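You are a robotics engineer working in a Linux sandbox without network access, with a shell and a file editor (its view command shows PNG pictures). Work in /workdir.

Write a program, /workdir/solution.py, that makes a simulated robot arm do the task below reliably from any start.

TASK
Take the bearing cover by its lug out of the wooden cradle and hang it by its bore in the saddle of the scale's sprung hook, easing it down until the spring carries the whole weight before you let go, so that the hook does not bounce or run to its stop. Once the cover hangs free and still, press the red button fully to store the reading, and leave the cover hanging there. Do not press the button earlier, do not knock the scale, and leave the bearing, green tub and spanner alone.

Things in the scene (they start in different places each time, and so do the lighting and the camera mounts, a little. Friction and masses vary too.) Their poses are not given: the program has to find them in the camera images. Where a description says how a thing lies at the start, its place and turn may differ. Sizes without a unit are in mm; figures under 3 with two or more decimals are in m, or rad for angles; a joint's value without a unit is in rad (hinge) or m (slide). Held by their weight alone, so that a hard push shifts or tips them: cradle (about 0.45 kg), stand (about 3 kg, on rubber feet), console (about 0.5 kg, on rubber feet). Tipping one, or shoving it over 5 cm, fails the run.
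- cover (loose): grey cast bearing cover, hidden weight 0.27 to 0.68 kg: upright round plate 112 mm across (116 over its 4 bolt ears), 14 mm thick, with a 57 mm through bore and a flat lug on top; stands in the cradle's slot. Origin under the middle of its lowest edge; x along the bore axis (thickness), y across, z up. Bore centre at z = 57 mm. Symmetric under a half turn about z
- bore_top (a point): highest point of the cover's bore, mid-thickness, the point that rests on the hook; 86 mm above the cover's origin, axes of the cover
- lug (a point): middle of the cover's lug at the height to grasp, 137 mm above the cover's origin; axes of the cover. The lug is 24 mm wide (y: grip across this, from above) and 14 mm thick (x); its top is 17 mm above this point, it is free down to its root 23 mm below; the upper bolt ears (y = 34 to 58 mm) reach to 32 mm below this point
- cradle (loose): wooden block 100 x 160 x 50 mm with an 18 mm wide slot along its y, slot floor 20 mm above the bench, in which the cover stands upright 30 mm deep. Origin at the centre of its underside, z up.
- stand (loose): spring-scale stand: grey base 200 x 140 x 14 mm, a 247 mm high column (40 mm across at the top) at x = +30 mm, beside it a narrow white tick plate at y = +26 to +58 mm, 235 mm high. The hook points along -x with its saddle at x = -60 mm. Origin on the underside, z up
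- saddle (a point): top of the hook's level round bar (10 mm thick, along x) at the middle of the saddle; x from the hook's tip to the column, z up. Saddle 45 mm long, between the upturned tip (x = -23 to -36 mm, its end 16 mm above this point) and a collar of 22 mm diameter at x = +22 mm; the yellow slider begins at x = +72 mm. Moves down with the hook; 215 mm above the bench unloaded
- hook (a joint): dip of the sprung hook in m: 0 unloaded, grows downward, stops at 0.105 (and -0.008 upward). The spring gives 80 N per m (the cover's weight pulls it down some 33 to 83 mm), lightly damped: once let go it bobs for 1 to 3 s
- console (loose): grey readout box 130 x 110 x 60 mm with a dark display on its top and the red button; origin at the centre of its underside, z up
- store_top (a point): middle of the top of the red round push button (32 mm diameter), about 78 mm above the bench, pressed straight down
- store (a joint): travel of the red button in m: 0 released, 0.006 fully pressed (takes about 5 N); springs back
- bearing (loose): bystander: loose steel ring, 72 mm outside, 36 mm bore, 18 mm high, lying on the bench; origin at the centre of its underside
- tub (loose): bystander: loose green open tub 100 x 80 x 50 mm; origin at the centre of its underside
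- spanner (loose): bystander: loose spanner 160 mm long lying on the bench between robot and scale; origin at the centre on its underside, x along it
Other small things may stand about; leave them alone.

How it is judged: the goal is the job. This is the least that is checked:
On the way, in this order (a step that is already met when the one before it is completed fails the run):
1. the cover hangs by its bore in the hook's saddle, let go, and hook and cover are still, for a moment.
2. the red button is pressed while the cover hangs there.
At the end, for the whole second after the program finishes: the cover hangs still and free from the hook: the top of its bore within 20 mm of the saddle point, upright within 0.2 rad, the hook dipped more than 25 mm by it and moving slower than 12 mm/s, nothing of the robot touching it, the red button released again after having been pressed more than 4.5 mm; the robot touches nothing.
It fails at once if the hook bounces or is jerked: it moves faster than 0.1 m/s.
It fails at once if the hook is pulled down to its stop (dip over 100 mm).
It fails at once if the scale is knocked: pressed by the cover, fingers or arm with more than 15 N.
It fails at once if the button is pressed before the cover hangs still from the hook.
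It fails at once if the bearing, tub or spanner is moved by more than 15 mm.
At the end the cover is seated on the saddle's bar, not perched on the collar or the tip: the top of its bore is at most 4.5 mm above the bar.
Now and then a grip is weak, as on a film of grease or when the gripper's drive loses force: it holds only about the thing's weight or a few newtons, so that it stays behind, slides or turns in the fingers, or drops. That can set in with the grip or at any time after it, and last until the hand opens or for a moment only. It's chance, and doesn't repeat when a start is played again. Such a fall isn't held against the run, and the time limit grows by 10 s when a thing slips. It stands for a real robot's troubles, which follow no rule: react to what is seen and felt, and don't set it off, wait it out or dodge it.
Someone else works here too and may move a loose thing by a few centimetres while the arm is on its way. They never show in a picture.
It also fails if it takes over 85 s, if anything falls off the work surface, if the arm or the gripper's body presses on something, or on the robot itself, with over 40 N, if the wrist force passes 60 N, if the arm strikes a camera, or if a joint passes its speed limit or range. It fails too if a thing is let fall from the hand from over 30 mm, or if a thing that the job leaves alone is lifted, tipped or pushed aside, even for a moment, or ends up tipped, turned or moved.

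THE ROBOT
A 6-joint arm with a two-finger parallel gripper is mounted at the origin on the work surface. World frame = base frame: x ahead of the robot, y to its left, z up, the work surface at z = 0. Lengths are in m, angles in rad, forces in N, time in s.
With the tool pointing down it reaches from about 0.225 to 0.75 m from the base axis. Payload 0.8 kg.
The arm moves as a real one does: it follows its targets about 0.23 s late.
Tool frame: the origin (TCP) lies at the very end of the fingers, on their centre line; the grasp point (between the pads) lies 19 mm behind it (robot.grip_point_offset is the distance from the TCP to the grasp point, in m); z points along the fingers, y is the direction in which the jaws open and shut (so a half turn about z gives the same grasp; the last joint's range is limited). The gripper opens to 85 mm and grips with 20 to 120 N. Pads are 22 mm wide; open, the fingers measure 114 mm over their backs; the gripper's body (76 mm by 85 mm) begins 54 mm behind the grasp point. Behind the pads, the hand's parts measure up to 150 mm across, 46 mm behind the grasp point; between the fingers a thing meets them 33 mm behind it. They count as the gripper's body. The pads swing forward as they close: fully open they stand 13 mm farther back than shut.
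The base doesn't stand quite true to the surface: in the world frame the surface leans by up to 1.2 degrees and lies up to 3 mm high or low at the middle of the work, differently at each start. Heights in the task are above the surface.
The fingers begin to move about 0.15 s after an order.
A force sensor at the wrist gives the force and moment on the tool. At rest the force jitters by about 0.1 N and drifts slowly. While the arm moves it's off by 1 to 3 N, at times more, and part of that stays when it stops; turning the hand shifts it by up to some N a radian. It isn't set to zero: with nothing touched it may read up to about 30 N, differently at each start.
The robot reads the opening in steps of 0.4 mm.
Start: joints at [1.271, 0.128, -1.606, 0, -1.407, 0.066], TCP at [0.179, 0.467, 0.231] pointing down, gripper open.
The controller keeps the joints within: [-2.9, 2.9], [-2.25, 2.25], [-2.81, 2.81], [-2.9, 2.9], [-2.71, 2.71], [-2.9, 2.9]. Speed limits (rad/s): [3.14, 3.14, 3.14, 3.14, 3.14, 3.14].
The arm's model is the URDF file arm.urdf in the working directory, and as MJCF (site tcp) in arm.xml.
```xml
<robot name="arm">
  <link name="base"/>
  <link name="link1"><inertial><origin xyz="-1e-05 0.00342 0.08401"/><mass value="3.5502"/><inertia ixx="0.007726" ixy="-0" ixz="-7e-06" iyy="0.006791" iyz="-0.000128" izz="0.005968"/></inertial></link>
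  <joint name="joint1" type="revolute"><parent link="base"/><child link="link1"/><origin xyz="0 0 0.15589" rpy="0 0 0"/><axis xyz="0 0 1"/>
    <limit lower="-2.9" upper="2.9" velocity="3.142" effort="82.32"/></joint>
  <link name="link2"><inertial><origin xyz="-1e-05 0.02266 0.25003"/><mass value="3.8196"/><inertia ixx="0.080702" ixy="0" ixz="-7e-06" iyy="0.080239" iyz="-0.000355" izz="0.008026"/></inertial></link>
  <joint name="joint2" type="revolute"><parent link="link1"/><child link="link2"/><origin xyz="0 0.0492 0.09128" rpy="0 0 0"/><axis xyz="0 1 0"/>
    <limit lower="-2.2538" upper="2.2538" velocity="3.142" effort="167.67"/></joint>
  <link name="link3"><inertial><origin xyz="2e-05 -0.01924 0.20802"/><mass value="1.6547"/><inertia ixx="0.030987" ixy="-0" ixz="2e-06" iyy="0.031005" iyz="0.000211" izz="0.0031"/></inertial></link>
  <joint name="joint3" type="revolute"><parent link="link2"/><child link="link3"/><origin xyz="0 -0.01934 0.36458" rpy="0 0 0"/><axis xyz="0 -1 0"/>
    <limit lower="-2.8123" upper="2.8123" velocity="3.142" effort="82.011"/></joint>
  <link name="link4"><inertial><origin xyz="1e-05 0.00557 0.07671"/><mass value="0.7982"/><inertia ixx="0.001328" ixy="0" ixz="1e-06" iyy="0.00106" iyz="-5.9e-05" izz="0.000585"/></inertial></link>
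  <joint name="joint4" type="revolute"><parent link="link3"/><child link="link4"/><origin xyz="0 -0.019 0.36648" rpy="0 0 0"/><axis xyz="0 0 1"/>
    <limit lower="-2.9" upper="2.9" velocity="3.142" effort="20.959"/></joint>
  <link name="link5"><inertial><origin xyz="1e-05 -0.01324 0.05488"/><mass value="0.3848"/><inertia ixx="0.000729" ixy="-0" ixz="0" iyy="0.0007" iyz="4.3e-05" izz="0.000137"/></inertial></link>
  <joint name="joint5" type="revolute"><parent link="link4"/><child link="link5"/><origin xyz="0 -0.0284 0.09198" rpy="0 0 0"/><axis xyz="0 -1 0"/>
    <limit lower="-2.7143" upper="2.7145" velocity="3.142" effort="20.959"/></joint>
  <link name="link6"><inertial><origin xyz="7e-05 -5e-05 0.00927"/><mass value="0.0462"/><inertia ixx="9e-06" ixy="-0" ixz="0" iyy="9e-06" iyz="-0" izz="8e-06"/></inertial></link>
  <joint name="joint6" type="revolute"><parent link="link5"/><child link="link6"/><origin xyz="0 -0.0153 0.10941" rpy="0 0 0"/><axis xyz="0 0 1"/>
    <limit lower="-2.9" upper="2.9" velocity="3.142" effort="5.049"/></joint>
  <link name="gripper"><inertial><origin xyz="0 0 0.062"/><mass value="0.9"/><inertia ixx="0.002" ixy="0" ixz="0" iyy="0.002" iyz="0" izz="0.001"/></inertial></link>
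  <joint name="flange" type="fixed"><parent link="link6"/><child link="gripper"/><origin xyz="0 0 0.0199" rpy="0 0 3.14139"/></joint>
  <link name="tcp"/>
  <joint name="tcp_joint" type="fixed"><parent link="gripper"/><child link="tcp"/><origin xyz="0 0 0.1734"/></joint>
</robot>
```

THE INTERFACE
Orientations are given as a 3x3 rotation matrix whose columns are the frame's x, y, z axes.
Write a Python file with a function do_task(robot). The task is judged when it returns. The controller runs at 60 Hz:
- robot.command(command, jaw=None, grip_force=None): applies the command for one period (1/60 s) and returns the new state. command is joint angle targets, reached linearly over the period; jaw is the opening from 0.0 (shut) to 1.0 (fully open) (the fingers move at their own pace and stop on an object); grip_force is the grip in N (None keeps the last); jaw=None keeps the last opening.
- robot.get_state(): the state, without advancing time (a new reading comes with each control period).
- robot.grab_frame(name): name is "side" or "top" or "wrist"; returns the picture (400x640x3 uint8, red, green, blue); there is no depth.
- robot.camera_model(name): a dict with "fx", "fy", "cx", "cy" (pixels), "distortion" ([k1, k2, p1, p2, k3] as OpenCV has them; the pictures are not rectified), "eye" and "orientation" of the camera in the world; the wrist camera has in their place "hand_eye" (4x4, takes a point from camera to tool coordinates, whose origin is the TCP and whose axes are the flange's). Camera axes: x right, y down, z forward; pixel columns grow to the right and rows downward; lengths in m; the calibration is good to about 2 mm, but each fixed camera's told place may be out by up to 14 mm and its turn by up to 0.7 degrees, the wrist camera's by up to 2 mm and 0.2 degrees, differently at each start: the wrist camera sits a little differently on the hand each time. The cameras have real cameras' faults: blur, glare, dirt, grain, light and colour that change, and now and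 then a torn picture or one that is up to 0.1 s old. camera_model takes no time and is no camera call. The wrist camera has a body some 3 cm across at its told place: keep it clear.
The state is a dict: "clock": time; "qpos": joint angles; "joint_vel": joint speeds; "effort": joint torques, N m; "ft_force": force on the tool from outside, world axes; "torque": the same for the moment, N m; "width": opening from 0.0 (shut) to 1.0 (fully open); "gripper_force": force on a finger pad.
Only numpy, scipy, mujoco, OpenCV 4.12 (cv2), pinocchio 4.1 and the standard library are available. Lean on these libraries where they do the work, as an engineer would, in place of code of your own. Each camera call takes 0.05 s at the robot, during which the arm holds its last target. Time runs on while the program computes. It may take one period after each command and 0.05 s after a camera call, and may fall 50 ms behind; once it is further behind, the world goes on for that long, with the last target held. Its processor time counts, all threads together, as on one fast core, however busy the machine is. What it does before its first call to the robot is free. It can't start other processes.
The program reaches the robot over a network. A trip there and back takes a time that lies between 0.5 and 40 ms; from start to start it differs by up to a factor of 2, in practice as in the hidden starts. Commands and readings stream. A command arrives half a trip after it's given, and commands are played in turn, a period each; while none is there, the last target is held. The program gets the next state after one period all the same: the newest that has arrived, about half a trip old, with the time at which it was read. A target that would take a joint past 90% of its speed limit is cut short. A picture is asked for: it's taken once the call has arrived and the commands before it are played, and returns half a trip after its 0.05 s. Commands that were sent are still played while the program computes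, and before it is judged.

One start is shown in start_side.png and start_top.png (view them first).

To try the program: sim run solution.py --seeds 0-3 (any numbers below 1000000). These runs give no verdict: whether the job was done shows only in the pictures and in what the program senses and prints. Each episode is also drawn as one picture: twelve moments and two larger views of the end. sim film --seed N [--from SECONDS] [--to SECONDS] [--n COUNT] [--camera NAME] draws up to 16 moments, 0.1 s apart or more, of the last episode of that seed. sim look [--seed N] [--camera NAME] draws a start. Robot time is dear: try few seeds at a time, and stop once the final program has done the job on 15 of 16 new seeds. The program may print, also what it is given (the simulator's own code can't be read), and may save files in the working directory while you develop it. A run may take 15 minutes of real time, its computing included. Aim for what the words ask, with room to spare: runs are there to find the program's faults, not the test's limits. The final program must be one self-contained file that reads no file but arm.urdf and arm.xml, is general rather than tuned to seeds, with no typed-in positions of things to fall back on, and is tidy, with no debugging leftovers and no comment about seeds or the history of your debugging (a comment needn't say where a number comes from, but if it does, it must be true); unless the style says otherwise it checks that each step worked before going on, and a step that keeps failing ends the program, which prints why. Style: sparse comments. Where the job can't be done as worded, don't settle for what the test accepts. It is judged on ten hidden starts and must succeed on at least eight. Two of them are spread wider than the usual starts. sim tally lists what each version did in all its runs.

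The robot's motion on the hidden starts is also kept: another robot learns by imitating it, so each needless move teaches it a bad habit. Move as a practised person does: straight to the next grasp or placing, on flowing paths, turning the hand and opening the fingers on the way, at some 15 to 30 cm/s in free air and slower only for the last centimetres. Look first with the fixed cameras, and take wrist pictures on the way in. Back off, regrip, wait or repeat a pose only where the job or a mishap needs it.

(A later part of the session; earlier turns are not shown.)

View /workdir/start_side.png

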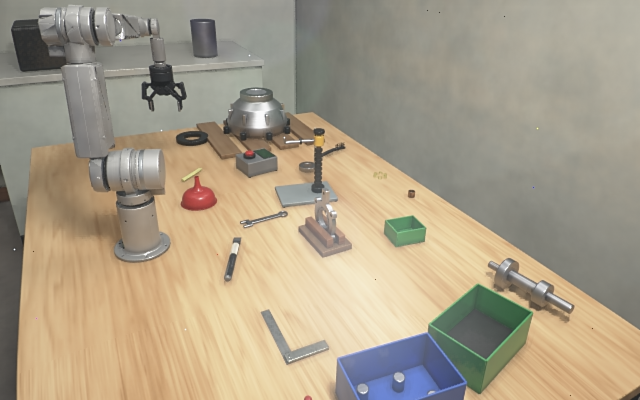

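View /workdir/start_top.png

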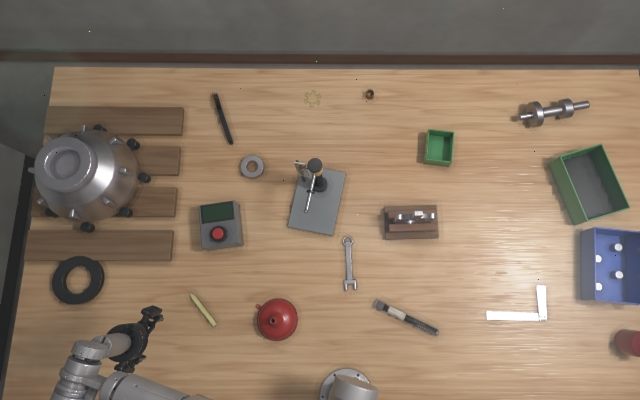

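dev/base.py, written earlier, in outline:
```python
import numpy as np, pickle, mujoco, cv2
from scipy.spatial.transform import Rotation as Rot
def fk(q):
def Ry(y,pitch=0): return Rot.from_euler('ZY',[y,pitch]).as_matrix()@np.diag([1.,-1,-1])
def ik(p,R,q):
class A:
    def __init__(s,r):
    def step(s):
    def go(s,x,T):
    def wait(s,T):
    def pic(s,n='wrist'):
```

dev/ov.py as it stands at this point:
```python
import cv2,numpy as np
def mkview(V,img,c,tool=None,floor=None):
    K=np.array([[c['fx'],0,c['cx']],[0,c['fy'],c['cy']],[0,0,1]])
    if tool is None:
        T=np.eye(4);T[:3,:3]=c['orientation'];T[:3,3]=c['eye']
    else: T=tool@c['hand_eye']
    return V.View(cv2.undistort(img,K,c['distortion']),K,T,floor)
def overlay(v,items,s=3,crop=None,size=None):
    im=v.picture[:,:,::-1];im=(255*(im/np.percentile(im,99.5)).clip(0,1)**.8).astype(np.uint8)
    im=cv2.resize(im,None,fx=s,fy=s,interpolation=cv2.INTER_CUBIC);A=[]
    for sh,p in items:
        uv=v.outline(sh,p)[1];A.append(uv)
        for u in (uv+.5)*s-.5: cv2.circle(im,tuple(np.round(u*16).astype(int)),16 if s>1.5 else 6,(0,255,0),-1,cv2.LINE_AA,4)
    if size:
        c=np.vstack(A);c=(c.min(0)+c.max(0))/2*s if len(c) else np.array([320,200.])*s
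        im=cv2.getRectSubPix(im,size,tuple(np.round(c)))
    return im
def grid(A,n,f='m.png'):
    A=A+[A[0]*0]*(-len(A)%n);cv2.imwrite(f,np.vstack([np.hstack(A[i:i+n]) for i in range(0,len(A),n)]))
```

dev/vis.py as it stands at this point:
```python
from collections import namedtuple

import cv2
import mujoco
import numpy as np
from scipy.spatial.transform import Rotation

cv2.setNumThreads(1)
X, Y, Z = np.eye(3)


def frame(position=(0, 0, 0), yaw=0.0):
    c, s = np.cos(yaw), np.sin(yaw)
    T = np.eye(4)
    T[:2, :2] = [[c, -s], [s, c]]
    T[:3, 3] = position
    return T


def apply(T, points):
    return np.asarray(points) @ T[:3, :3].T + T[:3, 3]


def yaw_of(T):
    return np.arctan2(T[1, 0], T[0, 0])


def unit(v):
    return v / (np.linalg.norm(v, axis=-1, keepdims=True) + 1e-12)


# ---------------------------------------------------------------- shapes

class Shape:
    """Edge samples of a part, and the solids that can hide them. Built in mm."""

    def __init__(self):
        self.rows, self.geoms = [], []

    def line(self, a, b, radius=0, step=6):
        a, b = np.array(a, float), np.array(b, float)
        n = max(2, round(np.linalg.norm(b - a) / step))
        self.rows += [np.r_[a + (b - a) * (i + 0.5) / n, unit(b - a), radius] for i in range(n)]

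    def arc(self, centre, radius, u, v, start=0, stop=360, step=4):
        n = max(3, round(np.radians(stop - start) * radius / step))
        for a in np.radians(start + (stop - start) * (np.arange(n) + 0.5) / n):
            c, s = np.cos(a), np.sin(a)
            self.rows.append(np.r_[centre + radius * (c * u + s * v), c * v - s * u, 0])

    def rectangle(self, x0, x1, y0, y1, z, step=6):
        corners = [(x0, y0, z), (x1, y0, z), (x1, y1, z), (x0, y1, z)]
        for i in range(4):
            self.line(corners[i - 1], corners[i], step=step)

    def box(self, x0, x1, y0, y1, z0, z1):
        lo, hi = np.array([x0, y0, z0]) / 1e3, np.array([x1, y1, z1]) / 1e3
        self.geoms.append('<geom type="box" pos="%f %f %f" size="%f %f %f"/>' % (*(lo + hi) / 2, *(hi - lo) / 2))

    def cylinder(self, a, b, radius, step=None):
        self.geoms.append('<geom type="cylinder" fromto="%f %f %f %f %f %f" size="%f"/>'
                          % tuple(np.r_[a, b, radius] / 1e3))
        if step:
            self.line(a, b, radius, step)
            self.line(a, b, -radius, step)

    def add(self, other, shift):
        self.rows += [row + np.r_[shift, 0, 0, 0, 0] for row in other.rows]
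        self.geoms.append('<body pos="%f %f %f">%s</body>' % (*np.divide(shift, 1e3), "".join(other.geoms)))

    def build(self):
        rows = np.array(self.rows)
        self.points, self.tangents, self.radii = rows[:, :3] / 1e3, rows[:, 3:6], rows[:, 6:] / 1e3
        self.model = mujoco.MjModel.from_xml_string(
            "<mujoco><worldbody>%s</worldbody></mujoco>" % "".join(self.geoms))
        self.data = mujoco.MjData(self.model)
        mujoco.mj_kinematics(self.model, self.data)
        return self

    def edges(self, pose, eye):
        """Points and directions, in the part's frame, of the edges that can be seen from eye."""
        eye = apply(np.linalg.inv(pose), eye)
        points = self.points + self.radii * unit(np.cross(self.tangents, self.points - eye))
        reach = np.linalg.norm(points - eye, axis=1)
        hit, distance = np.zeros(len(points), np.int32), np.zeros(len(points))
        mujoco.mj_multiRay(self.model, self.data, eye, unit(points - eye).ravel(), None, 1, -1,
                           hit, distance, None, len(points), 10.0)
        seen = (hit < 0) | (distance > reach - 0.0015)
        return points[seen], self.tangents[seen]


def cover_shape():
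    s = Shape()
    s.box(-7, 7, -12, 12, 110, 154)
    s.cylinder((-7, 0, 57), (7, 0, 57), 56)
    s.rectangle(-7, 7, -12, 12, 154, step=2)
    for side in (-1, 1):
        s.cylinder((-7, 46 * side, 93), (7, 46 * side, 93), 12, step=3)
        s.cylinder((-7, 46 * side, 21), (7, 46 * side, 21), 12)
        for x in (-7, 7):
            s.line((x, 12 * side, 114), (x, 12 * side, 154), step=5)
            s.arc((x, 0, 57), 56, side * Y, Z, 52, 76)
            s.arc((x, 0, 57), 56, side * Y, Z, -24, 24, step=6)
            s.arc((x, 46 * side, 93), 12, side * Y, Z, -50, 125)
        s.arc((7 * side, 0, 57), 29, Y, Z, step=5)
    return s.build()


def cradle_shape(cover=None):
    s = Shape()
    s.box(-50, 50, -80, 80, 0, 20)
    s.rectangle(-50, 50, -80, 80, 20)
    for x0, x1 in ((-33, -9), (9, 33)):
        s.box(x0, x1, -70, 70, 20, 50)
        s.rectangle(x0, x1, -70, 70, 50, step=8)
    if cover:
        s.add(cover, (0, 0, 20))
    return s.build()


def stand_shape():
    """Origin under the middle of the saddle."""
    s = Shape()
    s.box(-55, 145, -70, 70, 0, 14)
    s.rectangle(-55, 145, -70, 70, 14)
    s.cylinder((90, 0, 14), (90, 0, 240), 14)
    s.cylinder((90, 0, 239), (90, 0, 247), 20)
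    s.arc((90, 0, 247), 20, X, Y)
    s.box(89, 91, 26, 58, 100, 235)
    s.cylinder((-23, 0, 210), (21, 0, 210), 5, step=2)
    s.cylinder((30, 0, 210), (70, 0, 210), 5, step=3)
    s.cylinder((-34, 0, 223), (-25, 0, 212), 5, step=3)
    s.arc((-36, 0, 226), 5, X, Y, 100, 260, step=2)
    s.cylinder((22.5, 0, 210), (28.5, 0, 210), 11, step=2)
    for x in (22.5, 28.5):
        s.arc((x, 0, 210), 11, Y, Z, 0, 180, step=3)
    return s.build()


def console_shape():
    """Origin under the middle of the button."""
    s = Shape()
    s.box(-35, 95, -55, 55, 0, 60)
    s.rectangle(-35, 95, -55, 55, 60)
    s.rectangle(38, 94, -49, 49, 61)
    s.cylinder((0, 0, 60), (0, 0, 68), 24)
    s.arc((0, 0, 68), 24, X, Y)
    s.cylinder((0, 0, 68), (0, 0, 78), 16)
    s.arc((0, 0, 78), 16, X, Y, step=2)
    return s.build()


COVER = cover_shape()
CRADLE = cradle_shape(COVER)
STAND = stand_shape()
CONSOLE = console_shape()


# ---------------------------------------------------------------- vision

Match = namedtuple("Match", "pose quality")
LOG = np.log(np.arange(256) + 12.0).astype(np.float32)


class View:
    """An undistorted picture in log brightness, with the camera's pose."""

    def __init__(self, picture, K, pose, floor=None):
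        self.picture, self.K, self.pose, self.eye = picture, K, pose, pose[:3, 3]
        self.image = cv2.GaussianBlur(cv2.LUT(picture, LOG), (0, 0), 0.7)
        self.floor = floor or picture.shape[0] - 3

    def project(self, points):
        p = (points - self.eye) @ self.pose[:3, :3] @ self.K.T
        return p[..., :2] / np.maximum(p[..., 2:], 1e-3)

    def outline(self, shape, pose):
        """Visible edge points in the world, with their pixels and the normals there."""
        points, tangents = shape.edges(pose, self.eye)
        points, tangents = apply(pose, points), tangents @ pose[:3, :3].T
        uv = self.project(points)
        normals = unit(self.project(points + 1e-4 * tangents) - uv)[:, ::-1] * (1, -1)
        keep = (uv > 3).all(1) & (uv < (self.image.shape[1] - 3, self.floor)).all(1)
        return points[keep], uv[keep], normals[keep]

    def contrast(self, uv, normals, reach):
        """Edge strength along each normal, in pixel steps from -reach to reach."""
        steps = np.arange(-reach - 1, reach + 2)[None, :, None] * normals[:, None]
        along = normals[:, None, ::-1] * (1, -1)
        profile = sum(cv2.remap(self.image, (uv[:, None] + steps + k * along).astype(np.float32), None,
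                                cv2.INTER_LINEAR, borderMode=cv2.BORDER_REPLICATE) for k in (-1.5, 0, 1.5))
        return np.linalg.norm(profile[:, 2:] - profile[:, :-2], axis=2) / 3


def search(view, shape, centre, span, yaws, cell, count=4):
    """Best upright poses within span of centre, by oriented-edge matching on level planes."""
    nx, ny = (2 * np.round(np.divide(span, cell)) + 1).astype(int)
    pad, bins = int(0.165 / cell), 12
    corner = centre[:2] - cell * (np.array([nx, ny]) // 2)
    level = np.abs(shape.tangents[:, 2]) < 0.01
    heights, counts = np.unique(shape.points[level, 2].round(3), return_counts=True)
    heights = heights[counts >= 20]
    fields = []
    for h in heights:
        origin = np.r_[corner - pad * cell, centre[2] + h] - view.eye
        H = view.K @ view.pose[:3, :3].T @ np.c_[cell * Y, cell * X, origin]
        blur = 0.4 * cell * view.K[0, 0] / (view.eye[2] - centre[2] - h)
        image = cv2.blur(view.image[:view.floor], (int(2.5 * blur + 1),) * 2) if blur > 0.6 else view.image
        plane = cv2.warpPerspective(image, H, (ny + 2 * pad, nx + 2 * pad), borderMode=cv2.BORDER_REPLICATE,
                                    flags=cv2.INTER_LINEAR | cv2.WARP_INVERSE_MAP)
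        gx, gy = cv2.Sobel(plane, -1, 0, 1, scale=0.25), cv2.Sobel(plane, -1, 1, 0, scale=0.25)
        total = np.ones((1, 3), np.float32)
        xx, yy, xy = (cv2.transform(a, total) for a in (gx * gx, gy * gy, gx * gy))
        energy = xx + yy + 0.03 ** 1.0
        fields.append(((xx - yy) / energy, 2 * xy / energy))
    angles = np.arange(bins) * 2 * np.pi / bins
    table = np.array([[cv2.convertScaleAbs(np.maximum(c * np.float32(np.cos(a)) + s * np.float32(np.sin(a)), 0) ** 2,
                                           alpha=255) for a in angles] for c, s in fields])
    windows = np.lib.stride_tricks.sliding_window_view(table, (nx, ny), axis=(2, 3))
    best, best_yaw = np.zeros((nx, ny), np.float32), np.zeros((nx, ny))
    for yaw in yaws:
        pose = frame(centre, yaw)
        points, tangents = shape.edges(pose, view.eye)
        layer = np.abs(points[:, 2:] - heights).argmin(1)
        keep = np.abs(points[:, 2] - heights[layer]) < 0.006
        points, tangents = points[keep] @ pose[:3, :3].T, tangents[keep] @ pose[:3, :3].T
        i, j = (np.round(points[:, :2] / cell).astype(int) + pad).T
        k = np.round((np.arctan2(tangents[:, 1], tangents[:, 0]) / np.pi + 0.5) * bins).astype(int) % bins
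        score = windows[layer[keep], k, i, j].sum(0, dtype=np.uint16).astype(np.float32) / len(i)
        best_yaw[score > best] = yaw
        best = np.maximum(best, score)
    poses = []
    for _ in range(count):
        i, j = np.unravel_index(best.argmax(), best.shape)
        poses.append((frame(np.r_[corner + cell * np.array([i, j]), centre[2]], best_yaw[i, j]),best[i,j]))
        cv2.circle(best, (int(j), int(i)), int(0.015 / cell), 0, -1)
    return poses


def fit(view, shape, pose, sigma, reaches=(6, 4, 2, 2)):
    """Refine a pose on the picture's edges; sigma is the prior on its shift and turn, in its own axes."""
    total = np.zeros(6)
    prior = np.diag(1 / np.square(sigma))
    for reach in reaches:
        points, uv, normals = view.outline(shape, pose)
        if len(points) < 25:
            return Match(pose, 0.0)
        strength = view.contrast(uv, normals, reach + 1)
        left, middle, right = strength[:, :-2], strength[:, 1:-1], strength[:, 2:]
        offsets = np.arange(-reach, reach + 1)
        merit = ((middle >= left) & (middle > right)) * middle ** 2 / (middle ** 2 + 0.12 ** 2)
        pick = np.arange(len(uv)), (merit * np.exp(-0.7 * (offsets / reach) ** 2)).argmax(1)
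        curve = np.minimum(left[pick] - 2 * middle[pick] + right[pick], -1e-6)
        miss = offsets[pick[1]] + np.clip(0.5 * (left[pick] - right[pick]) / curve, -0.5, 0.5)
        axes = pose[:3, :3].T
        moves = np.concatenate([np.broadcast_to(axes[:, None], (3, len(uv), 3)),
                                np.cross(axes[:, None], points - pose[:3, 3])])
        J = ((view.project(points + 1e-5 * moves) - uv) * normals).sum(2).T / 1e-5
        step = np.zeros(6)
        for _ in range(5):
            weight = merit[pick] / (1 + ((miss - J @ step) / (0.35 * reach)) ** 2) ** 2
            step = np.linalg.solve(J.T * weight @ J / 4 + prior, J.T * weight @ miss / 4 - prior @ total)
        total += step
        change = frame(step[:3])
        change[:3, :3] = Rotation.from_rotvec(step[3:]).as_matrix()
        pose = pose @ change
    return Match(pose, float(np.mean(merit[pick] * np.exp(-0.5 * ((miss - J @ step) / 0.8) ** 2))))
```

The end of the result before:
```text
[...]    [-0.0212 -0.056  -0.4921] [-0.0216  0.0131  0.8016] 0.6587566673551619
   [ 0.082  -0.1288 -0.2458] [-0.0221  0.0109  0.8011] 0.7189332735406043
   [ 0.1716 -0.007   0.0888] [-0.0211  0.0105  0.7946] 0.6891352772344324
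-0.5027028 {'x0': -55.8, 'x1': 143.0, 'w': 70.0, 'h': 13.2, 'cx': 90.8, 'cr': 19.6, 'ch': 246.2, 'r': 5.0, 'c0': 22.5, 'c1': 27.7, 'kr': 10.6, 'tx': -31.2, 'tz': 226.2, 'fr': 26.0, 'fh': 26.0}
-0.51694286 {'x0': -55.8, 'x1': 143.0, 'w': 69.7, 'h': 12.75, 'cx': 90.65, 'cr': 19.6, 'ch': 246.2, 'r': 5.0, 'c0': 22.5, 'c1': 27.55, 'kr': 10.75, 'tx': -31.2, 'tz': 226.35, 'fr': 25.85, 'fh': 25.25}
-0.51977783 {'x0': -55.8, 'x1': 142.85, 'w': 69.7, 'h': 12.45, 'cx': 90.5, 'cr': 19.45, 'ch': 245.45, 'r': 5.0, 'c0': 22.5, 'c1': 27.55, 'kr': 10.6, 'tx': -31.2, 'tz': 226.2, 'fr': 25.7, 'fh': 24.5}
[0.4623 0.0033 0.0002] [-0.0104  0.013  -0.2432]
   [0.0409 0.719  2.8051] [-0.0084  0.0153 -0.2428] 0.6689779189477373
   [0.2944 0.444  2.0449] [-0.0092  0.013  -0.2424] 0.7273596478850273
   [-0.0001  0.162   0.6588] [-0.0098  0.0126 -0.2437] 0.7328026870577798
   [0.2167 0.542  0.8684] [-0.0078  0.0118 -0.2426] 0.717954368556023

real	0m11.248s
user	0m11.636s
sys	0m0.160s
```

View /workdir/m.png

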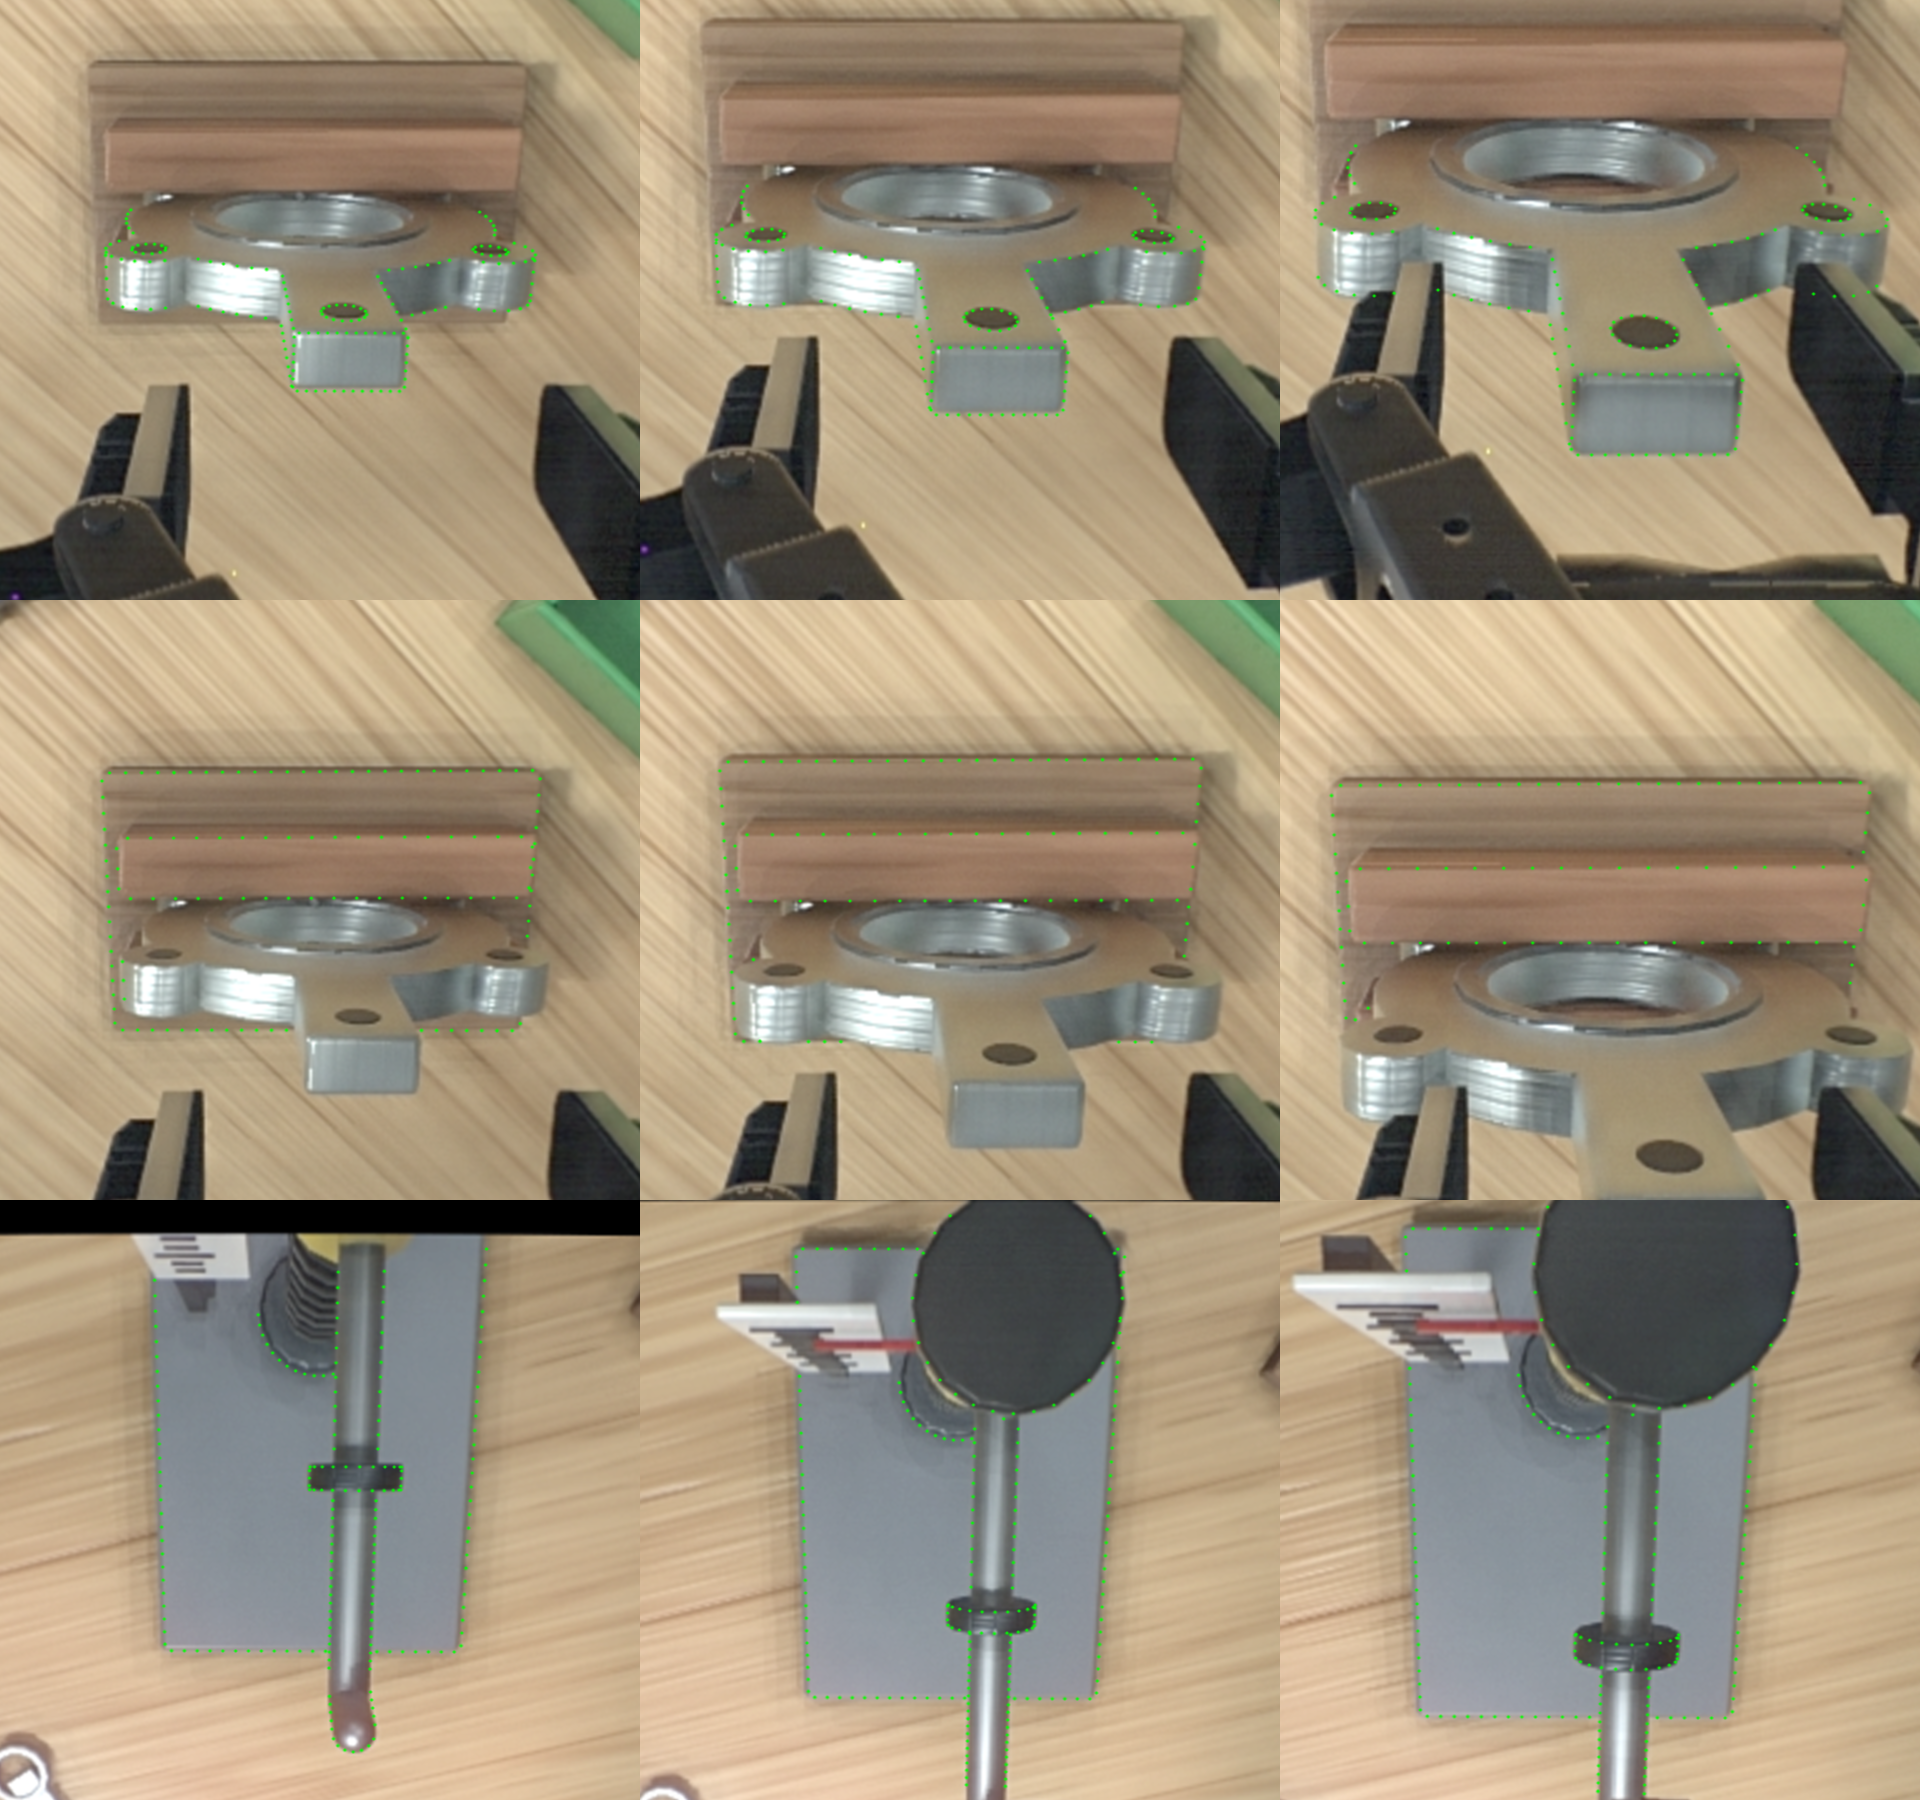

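```bash
cd /workdir; python - <<'E'
import re
s=open('dev/vis.py').read()
a=s.index('def cover_shape');b=s.index('def console_shape')
s=s[:a]+'''def cover_shape():
    s = Shape()
    s.box(-7, 7, -12, 12, 110, 154)
    s.cylinder((-6.8, 0, 57), (6.8, 0, 57), 56)
    s.rectangle(-6.8, 6.8, -11.8, 11.8, 154, step=2)
    for side in (-1, 1):
        s.cylinder((-6.8, 46.7 * side, 93.5), (6.8, 46.7 * side, 93.5), 11.5, step=3)
        s.cylinder((-6.8, 46.7 * side, 20.5), (6.8, 46.7 * side, 20.5), 11.5)
        for x in (-6.8, 6.8):
            s.line((x, 11.8 * side, 114), (x, 11.8 * side, 154), step=5)
            s.arc((x, 0, 57), 56.3, side * Y, Z, 52, 76)
            s.arc((x, 0, 57), 56.3, side * Y, Z, -24, 24, step=6)
            s.arc((x, 46.7 * side, 93.5), 11.5, side * Y, Z, -50, 125)
            s.arc((x, 46.7 * side, 93.5), 4.8, Y, Z, step=2.5)
            s.arc((x, 46.7 * side, 20.5), 4.8, Y, Z, step=4)
        s.arc((7 * side, 0, 142), 5, Y, Z, step=2)
        s.arc((8 * side, 0, 57), 28.7, Y, Z, step=7)
    return s.build()


def cradle_shape(cover=None):
    s = Shape()
    s.box(-50, 50, -80, 80, 0, 20)
    s.rectangle(-50, 50, -80, 80, 20)
    for x0, x1 in ((-31, -9), (9, 31)):
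        s.box(x0, x1, -70, 70, 20, 50)
        s.rectangle(x0, x1, -70, 70, 50, step=8)
    if cover:
        s.add(cover, (0, 0, 20))
    return s.build()


def stand_shape():
    """Origin under the middle of the saddle."""
    s = Shape()
    s.box(-55, 145, -70, 70, 0, 14)
    s.rectangle(-55, 145, -70, 70, 14)
    s.cylinder((90, 0, 14), (90, 0, 240), 14)
    s.arc((90, 0, 26), 26, X, Y, 90, 270)
    s.cylinder((90, 0, 239), (90, 0, 247), 20)
    s.arc((90, 0, 247), 19.7, X, Y)
    s.box(82, 85, 26, 58, 100, 235)
    s.cylinder((-21, 0, 210), (21, 0, 210), 5, step=2)
    s.cylinder((30, 0, 210), (70, 0, 210), 5, step=4)
    s.cylinder((-31, 0, 226), (-25, 0, 213), 5, step=3)
    s.arc((-31, 0, 226), 5, X, Y, 100, 260, step=1.5)
    s.cylinder((22.5, 0, 210), (27.7, 0, 210), 10.8, step=2)
    for x in (22.5, 27.7):
        s.arc((x, 0, 210), 10.8, Y, Z, 0, 180, step=2)
    return s.build()


'''+s[b:]
a=s.index('Match = ');b=s.index('def fit')
s=s[:a]+'''Match = namedtuple("Match", "pose quality")
LOG = np.log(np.arange(256) + 12.0).astype(np.float32)


class View:
    """An undistorted picture with the camera's pose; rows below floor are not used."""

    def __init__(self, picture, K, pose, floor=None):
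        self.picture, self.K, self.pose, self.eye = picture, K, pose, pose[:3, 3]
        self.image = cv2.GaussianBlur(picture.astype(np.float32), (5, 5), 0.7)
        self.floor = floor or picture.shape[0] - 3

    def project(self, points):
        p = (points - self.eye) @ self.pose[:3, :3] @ self.K.T
        return p[..., :2] / np.maximum(p[..., 2:], 1e-3)

    def outline(self, shape, pose):
        """Visible edge points in the world, with their pixels and the normals there."""
        points, tangents = shape.edges(pose, self.eye)
        points, tangents = apply(pose, points), tangents @ pose[:3, :3].T
        uv = self.project(points)
        normals = unit(self.project(points + 1e-4 * tangents) - uv)[:, ::-1] * (1, -1)
        keep = (uv > 3).all(1) & (uv < (self.image.shape[1] - 3, self.floor)).all(1)
        return points[keep], uv[keep], normals[keep]

    def contrast(self, uv, normals, reach):
        """Relative edge strength along each normal, in pixel steps from -reach to reach."""
        steps = np.arange(-reach - 1, reach + 2)[None, :, None] * normals[:, None]
        along = normals[:, None, ::-1] * (1, -1)
        profile = sum(cv2.remap(self.image, (uv[:, None] + steps + k * along).astype(np.float32), None,
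                                cv2.INTER_LINEAR, borderMode=cv2.BORDER_REPLICATE) for k in (-1.5, 0, 1.5)) / 3
        return np.linalg.norm((profile[:, 2:] - profile[:, :-2]) / (profile.mean(1, keepdims=True) + 12), axis=2)

    def edge_map(self, corner, cell, size, bins):
        """How well each cell of a level plane shows an edge across each of bins directions."""
        H = self.K @ self.pose[:3, :3].T @ np.c_[cell * Y, cell * X, corner - self.eye]
        flags = cv2.INTER_LINEAR | cv2.WARP_INVERSE_MAP
        blur = round(cell * self.K[0, 0] / (self.eye[2] - corner[2]))
        image = cv2.blur(self.picture[:self.floor], (blur | 1, blur | 1))
        plane = cv2.LUT(cv2.warpPerspective(image, H, size, flags=flags, borderMode=cv2.BORDER_REPLICATE), LOG)
        inside = cv2.warpPerspective(np.ones(image.shape[:2], np.uint8), H, size, flags=flags)
        gx, gy = cv2.Sobel(plane, -1, 0, 1, scale=0.25), cv2.Sobel(plane, -1, 1, 0, scale=0.25)
        xx, yy, xy = (cv2.transform(a, np.ones((1, 3))) for a in (gx * gx, gy * gy, gx * gy))
        gain = inside / (xx + yy + 0.03)
        c, s = (xx - yy) * gain, 2 * xy * gain
        return [cv2.convertScaleAbs(np.maximum(cv2.addWeighted(c, np.cos(a), s, np.sin(a), 0), 0) ** 2, alpha=100)
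                for a in np.arange(bins) * 2 * np.pi / bins]


def search(view, shape, centre, span, yaws, cell, count):
    """Likeliest upright poses within span of centre, by matching the part's level edges."""
    nx, ny = (2 * np.round(np.divide(span, cell)) + 1).astype(int).tolist()
    pad, bins = int(np.linalg.norm(shape.points[:, :2], axis=1).max() / cell) + 2, 12
    corner = centre[:2] - cell * (np.array([nx, ny]) // 2)
    heights = np.array(shape.levels) / 1e3
    table = np.array([view.edge_map(np.r_[corner - pad * cell, centre[2] + h], cell,
                                    (ny + 2 * pad, nx + 2 * pad), bins) for h in heights])
    windows = np.lib.stride_tricks.sliding_window_view(table, (nx, ny), axis=(2, 3))
    best, best_yaw = np.zeros((nx, ny), np.float32), np.zeros((nx, ny))
    for yaw in yaws:
        pose = frame(centre, yaw)
        points, tangents = shape.edges(pose, view.eye)
        layer = np.abs(points[:, 2:] - heights).argmin(1)
        keep = (np.abs(points[:, 2] - heights[layer]) < 0.013) & (np.abs(tangents[:, 2]) < 0.8)
        points, tangents = apply(pose, points[keep]) - view.eye, tangents[keep] @ pose[:3, :3].T
        layer = layer[keep]
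        points = points * ((centre[2] + heights[layer] - view.eye[2]) / points[:, 2])[:, None] + view.eye - centre
        i, j = np.clip(np.round(points[:, :2] / cell).astype(int) + pad, 0, 2 * pad).T
        k = np.round((np.arctan2(tangents[:, 1], tangents[:, 0]) / np.pi + 0.5) * bins).astype(int) % bins
        cells = np.unique(np.c_[layer, k, i, j], axis=0)
        score = windows[tuple(cells.T)].sum(0, dtype=np.uint16).astype(np.float32) / len(cells)
        best_yaw[score > best] = yaw
        best = np.maximum(best, score)
    poses = []
    for _ in range(count):
        i, j = np.unravel_index(best.argmax(), best.shape)
        poses.append((frame(np.r_[corner + cell * np.array([i, j]), centre[2]], best_yaw[i, j]),best[i,j]))
        cv2.circle(best, (int(j), int(i)), int(0.015 / cell), 0, -1)
    return poses


'''+s[b:]
s=s.replace('''    def __init__(self):
        self.rows, self.geoms = [], []''','''    def __init__(self, *levels):
        self.levels, self.rows, self.geoms = levels, [], []''')
for n,l in(('cover_shape():','100, 148'),('cradle_shape(cover=None):','20, 50, 120, 168'),('saddle."""','14, 214, 247'),('button."""','62, 78')):
    s=s.replace(n+'\n    s = Shape()',n+'\n    s = Shape(%s)'%l)
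open('dev/vis.py','w').write(s)
E
cat > dev/t3.py <<'E'
import sys,time;sys.path.insert(0,'dev')
from base import *;import vis as V;from ov import *
np.set_printoptions(precision=3,suppress=True,linewidth=200)
A=[]
for s in range(20):
    d=pickle.load(open(f'data/s{s}.pkl','rb'));v=mkview(V,d['img']['top'],d['cam']['top']);it=[];o=''
    for sh in(V.CRADLE,V.STAND,V.CONSOLE):
        t=time.process_time();C=V.search(v,sh,np.array([.48,0,0]),(.25,.46),np.arange(-11,12)*.12,.005,4);t1=time.process_time()
        ms=[V.fit(v,sh,c[0],[.01,.01,.003,.003,.003,.1],(3,2,2)) for c in C];m=max(ms,key=lambda m:m.quality);it.append((sh,m.pose))
        far=[k for k in range(4) if np.linalg.norm(ms[k].pose[:3,3]-m.pose[:3,3])>.01]
        o+=' | %s %.2f s%.0f/%.0f q%.2f/%.2f %.0f+%.0fms'%(m.pose[:2,3],V.yaw_of(m.pose),C[[x is m for x in ms].index(True)][1],max([C[k][1] for k in far]+[0]),m.quality,max([ms[k].quality for k in far]+[0]),1e3*(t1-t),1e3*(time.process_time()-t1))
    print(s,o);A.append(overlay(v,it,1.3)[80:400,200:680])
grid(A,4)
E
python dev/t3.py
```

View /workdir/m.png

```text
0  | [ 0.528 -0.217] 0.80 s40/32 q0.72/0.57 40+15ms | [0.448 0.027] -0.24 s37/25 q0.51/0.42 34+11ms | [0.348 0.34 ] 0.39 s59/33 q0.65/0.38 28+10ms
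1  | [0.444 0.285] -0.12 s27/25 q0.48/0.41 39+15ms | [0.581 0.1  ] -0.10 s30/27 q0.42/0.35 35+12ms | [ 0.556 -0.3  ] 0.06 s60/35 q0.67/0.39 28+10ms
2  | [ 0.386 -0.251] -0.12 s39/31 q0.57/0.39 39+15ms | [0.631 0.05 ] 0.05 s39/31 q0.57/0.38 35+11ms | [0.487 0.302] -0.46 s57/33 q0.65/0.40 30+10ms
3  | [0.571 0.291] -0.42 s33/30 q0.58/0.47 40+15ms | [0.587 0.015] 0.61 s48/32 q0.63/0.44 34+12ms | [ 0.56  -0.244] -0.15 s61/32 q0.71/0.27 29+11ms
4  | [ 0.379 -0.31 ] -0.08 s35/28 q0.56/0.48 49+19ms | [ 0.589 -0.004] -0.62 s40/30 q0.52/0.31 46+16ms | [0.442 0.21 ] -0.32 s60/31 q0.69/0.43 38+12ms
5  | [0.625 0.275] -0.27 s29/33 q0.42/0.41 41+16ms | [ 0.625 -0.041] 0.14 s41/30 q0.57/0.32 41+14ms | [ 0.451 -0.331] -0.23 s59/30 q0.67/0.43 31+10ms
6  | [0.498 0.361] -0.12 s47/40 q0.56/0.51 46+16ms | [0.521 0.105] -0.21 s43/31 q0.63/0.34 45+12ms | [ 0.379 -0.22 ] 0.10 s62/28 q0.68/0.41 32+14ms
7  | [ 0.52  -0.316] -0.40 s34/32 q0.49/0.38 38+14ms | [0.498 0.077] 0.53 s40/35 q0.58/0.39 35+11ms | [0.349 0.363] 0.24 s66/33 q0.72/0.45 28+9ms
8  | [ 0.591 -0.303] -0.20 s27/29 q0.48/0.33 37+15ms | [0.502 0.175] -0.24 s33/27 q0.52/0.42 34+11ms | [0.563 0.323] 0.23 s55/32 q0.58/0.46 28+10ms
9  | [0.472 0.344] 0.60 s46/40 q0.50/0.42 43+17ms | [ 0.52  -0.032] -0.27 s46/29 q0.64/0.33 39+13ms | [ 0.492 -0.217] -0.16 s60/35 q0.69/0.40 29+10ms
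10  | [0.47  0.163] -0.69 s47/40 q0.71/0.68 37+15ms | [0.649 0.11 ] -0.23 s42/27 q0.56/0.37 35+13ms | [ 0.398 -0.32 ] 0.28 s59/38 q0.61/0.44 34+12ms
11  | [0.728 0.345] -1.35 s21/23 q0.23/0.23 41+15ms | [0.579 0.051] 0.20 s25/23 q0.44/0.27 34+12ms | [0.311 0.297] 0.34 s49/28 q0.63/0.44 30+12ms
12  | [ 0.623 -0.111] 1.22 s32/34 q0.45/0.45 47+19ms | [ 0.621 -0.045] -0.34 s50/34 q0.67/0.49 41+14ms | [ 0.583 -0.199] -0.43 s58/36 q0.70/0.41 35+12ms
13  | [0.402 0.398] 0.63 s31/30 q0.54/0.45 38+14ms | [ 0.484 -0.074] 0.15 s46/28 q0.66/0.48 33+11ms | [ 0.463 -0.308] -0.21 s58/31 q0.69/0.39 29+10ms
14  | [ 0.462 -0.183] 0.11 s36/32 q0.54/0.40 37+14ms | [ 0.606 -0.041] -0.10 s38/32 q0.56/0.39 34+12ms | [0.557 0.324] -0.04 s59/35 q0.63/0.41 32+12ms
15  | [ 0.407 -0.2  ] 0.32 s35/33 q0.53/0.45 39+15ms | [0.586 0.075] -0.23 s50/31 q0.62/0.47 45+11ms | [0.558 0.344] 0.45 s55/34 q0.67/0.35 28+9ms
16  | [0.441 0.255] -0.60 s32/31 q0.58/0.42 37+15ms | [ 0.528 -0.086] -0.57 s39/29 q0.62/0.37 39+14ms | [ 0.426 -0.282] -0.25 s53/35 q0.59/0.40 33+12ms
17  | [0.54  0.288] -0.09 s41/33 q0.51/0.46 36+14ms | [0.517 0.064] 0.12 s43/29 q0.53/0.36 32+11ms | [ 0.457 -0.244] -0.15 s51/35 q0.57/0.36 27+9ms
18  | [ 0.561 -0.227] -0.13 s31/34 q0.47/0.32 41+16ms | [0.556 0.098] 0.39 s39/29 q0.55/0.38 40+14ms | [0.46 0.32] 0.08 s61/32 q0.65/0.38 35+12ms
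19  | [ 0.615 -0.294] -0.23 s34/32 q0.51/0.42 39+14ms | [ 0.636 -0.028] -0.38 s36/24 q0.48/0.30 35+12ms | [0.382 0.253] 0.25 s56/31 q0.68/0.45 29+12ms
```

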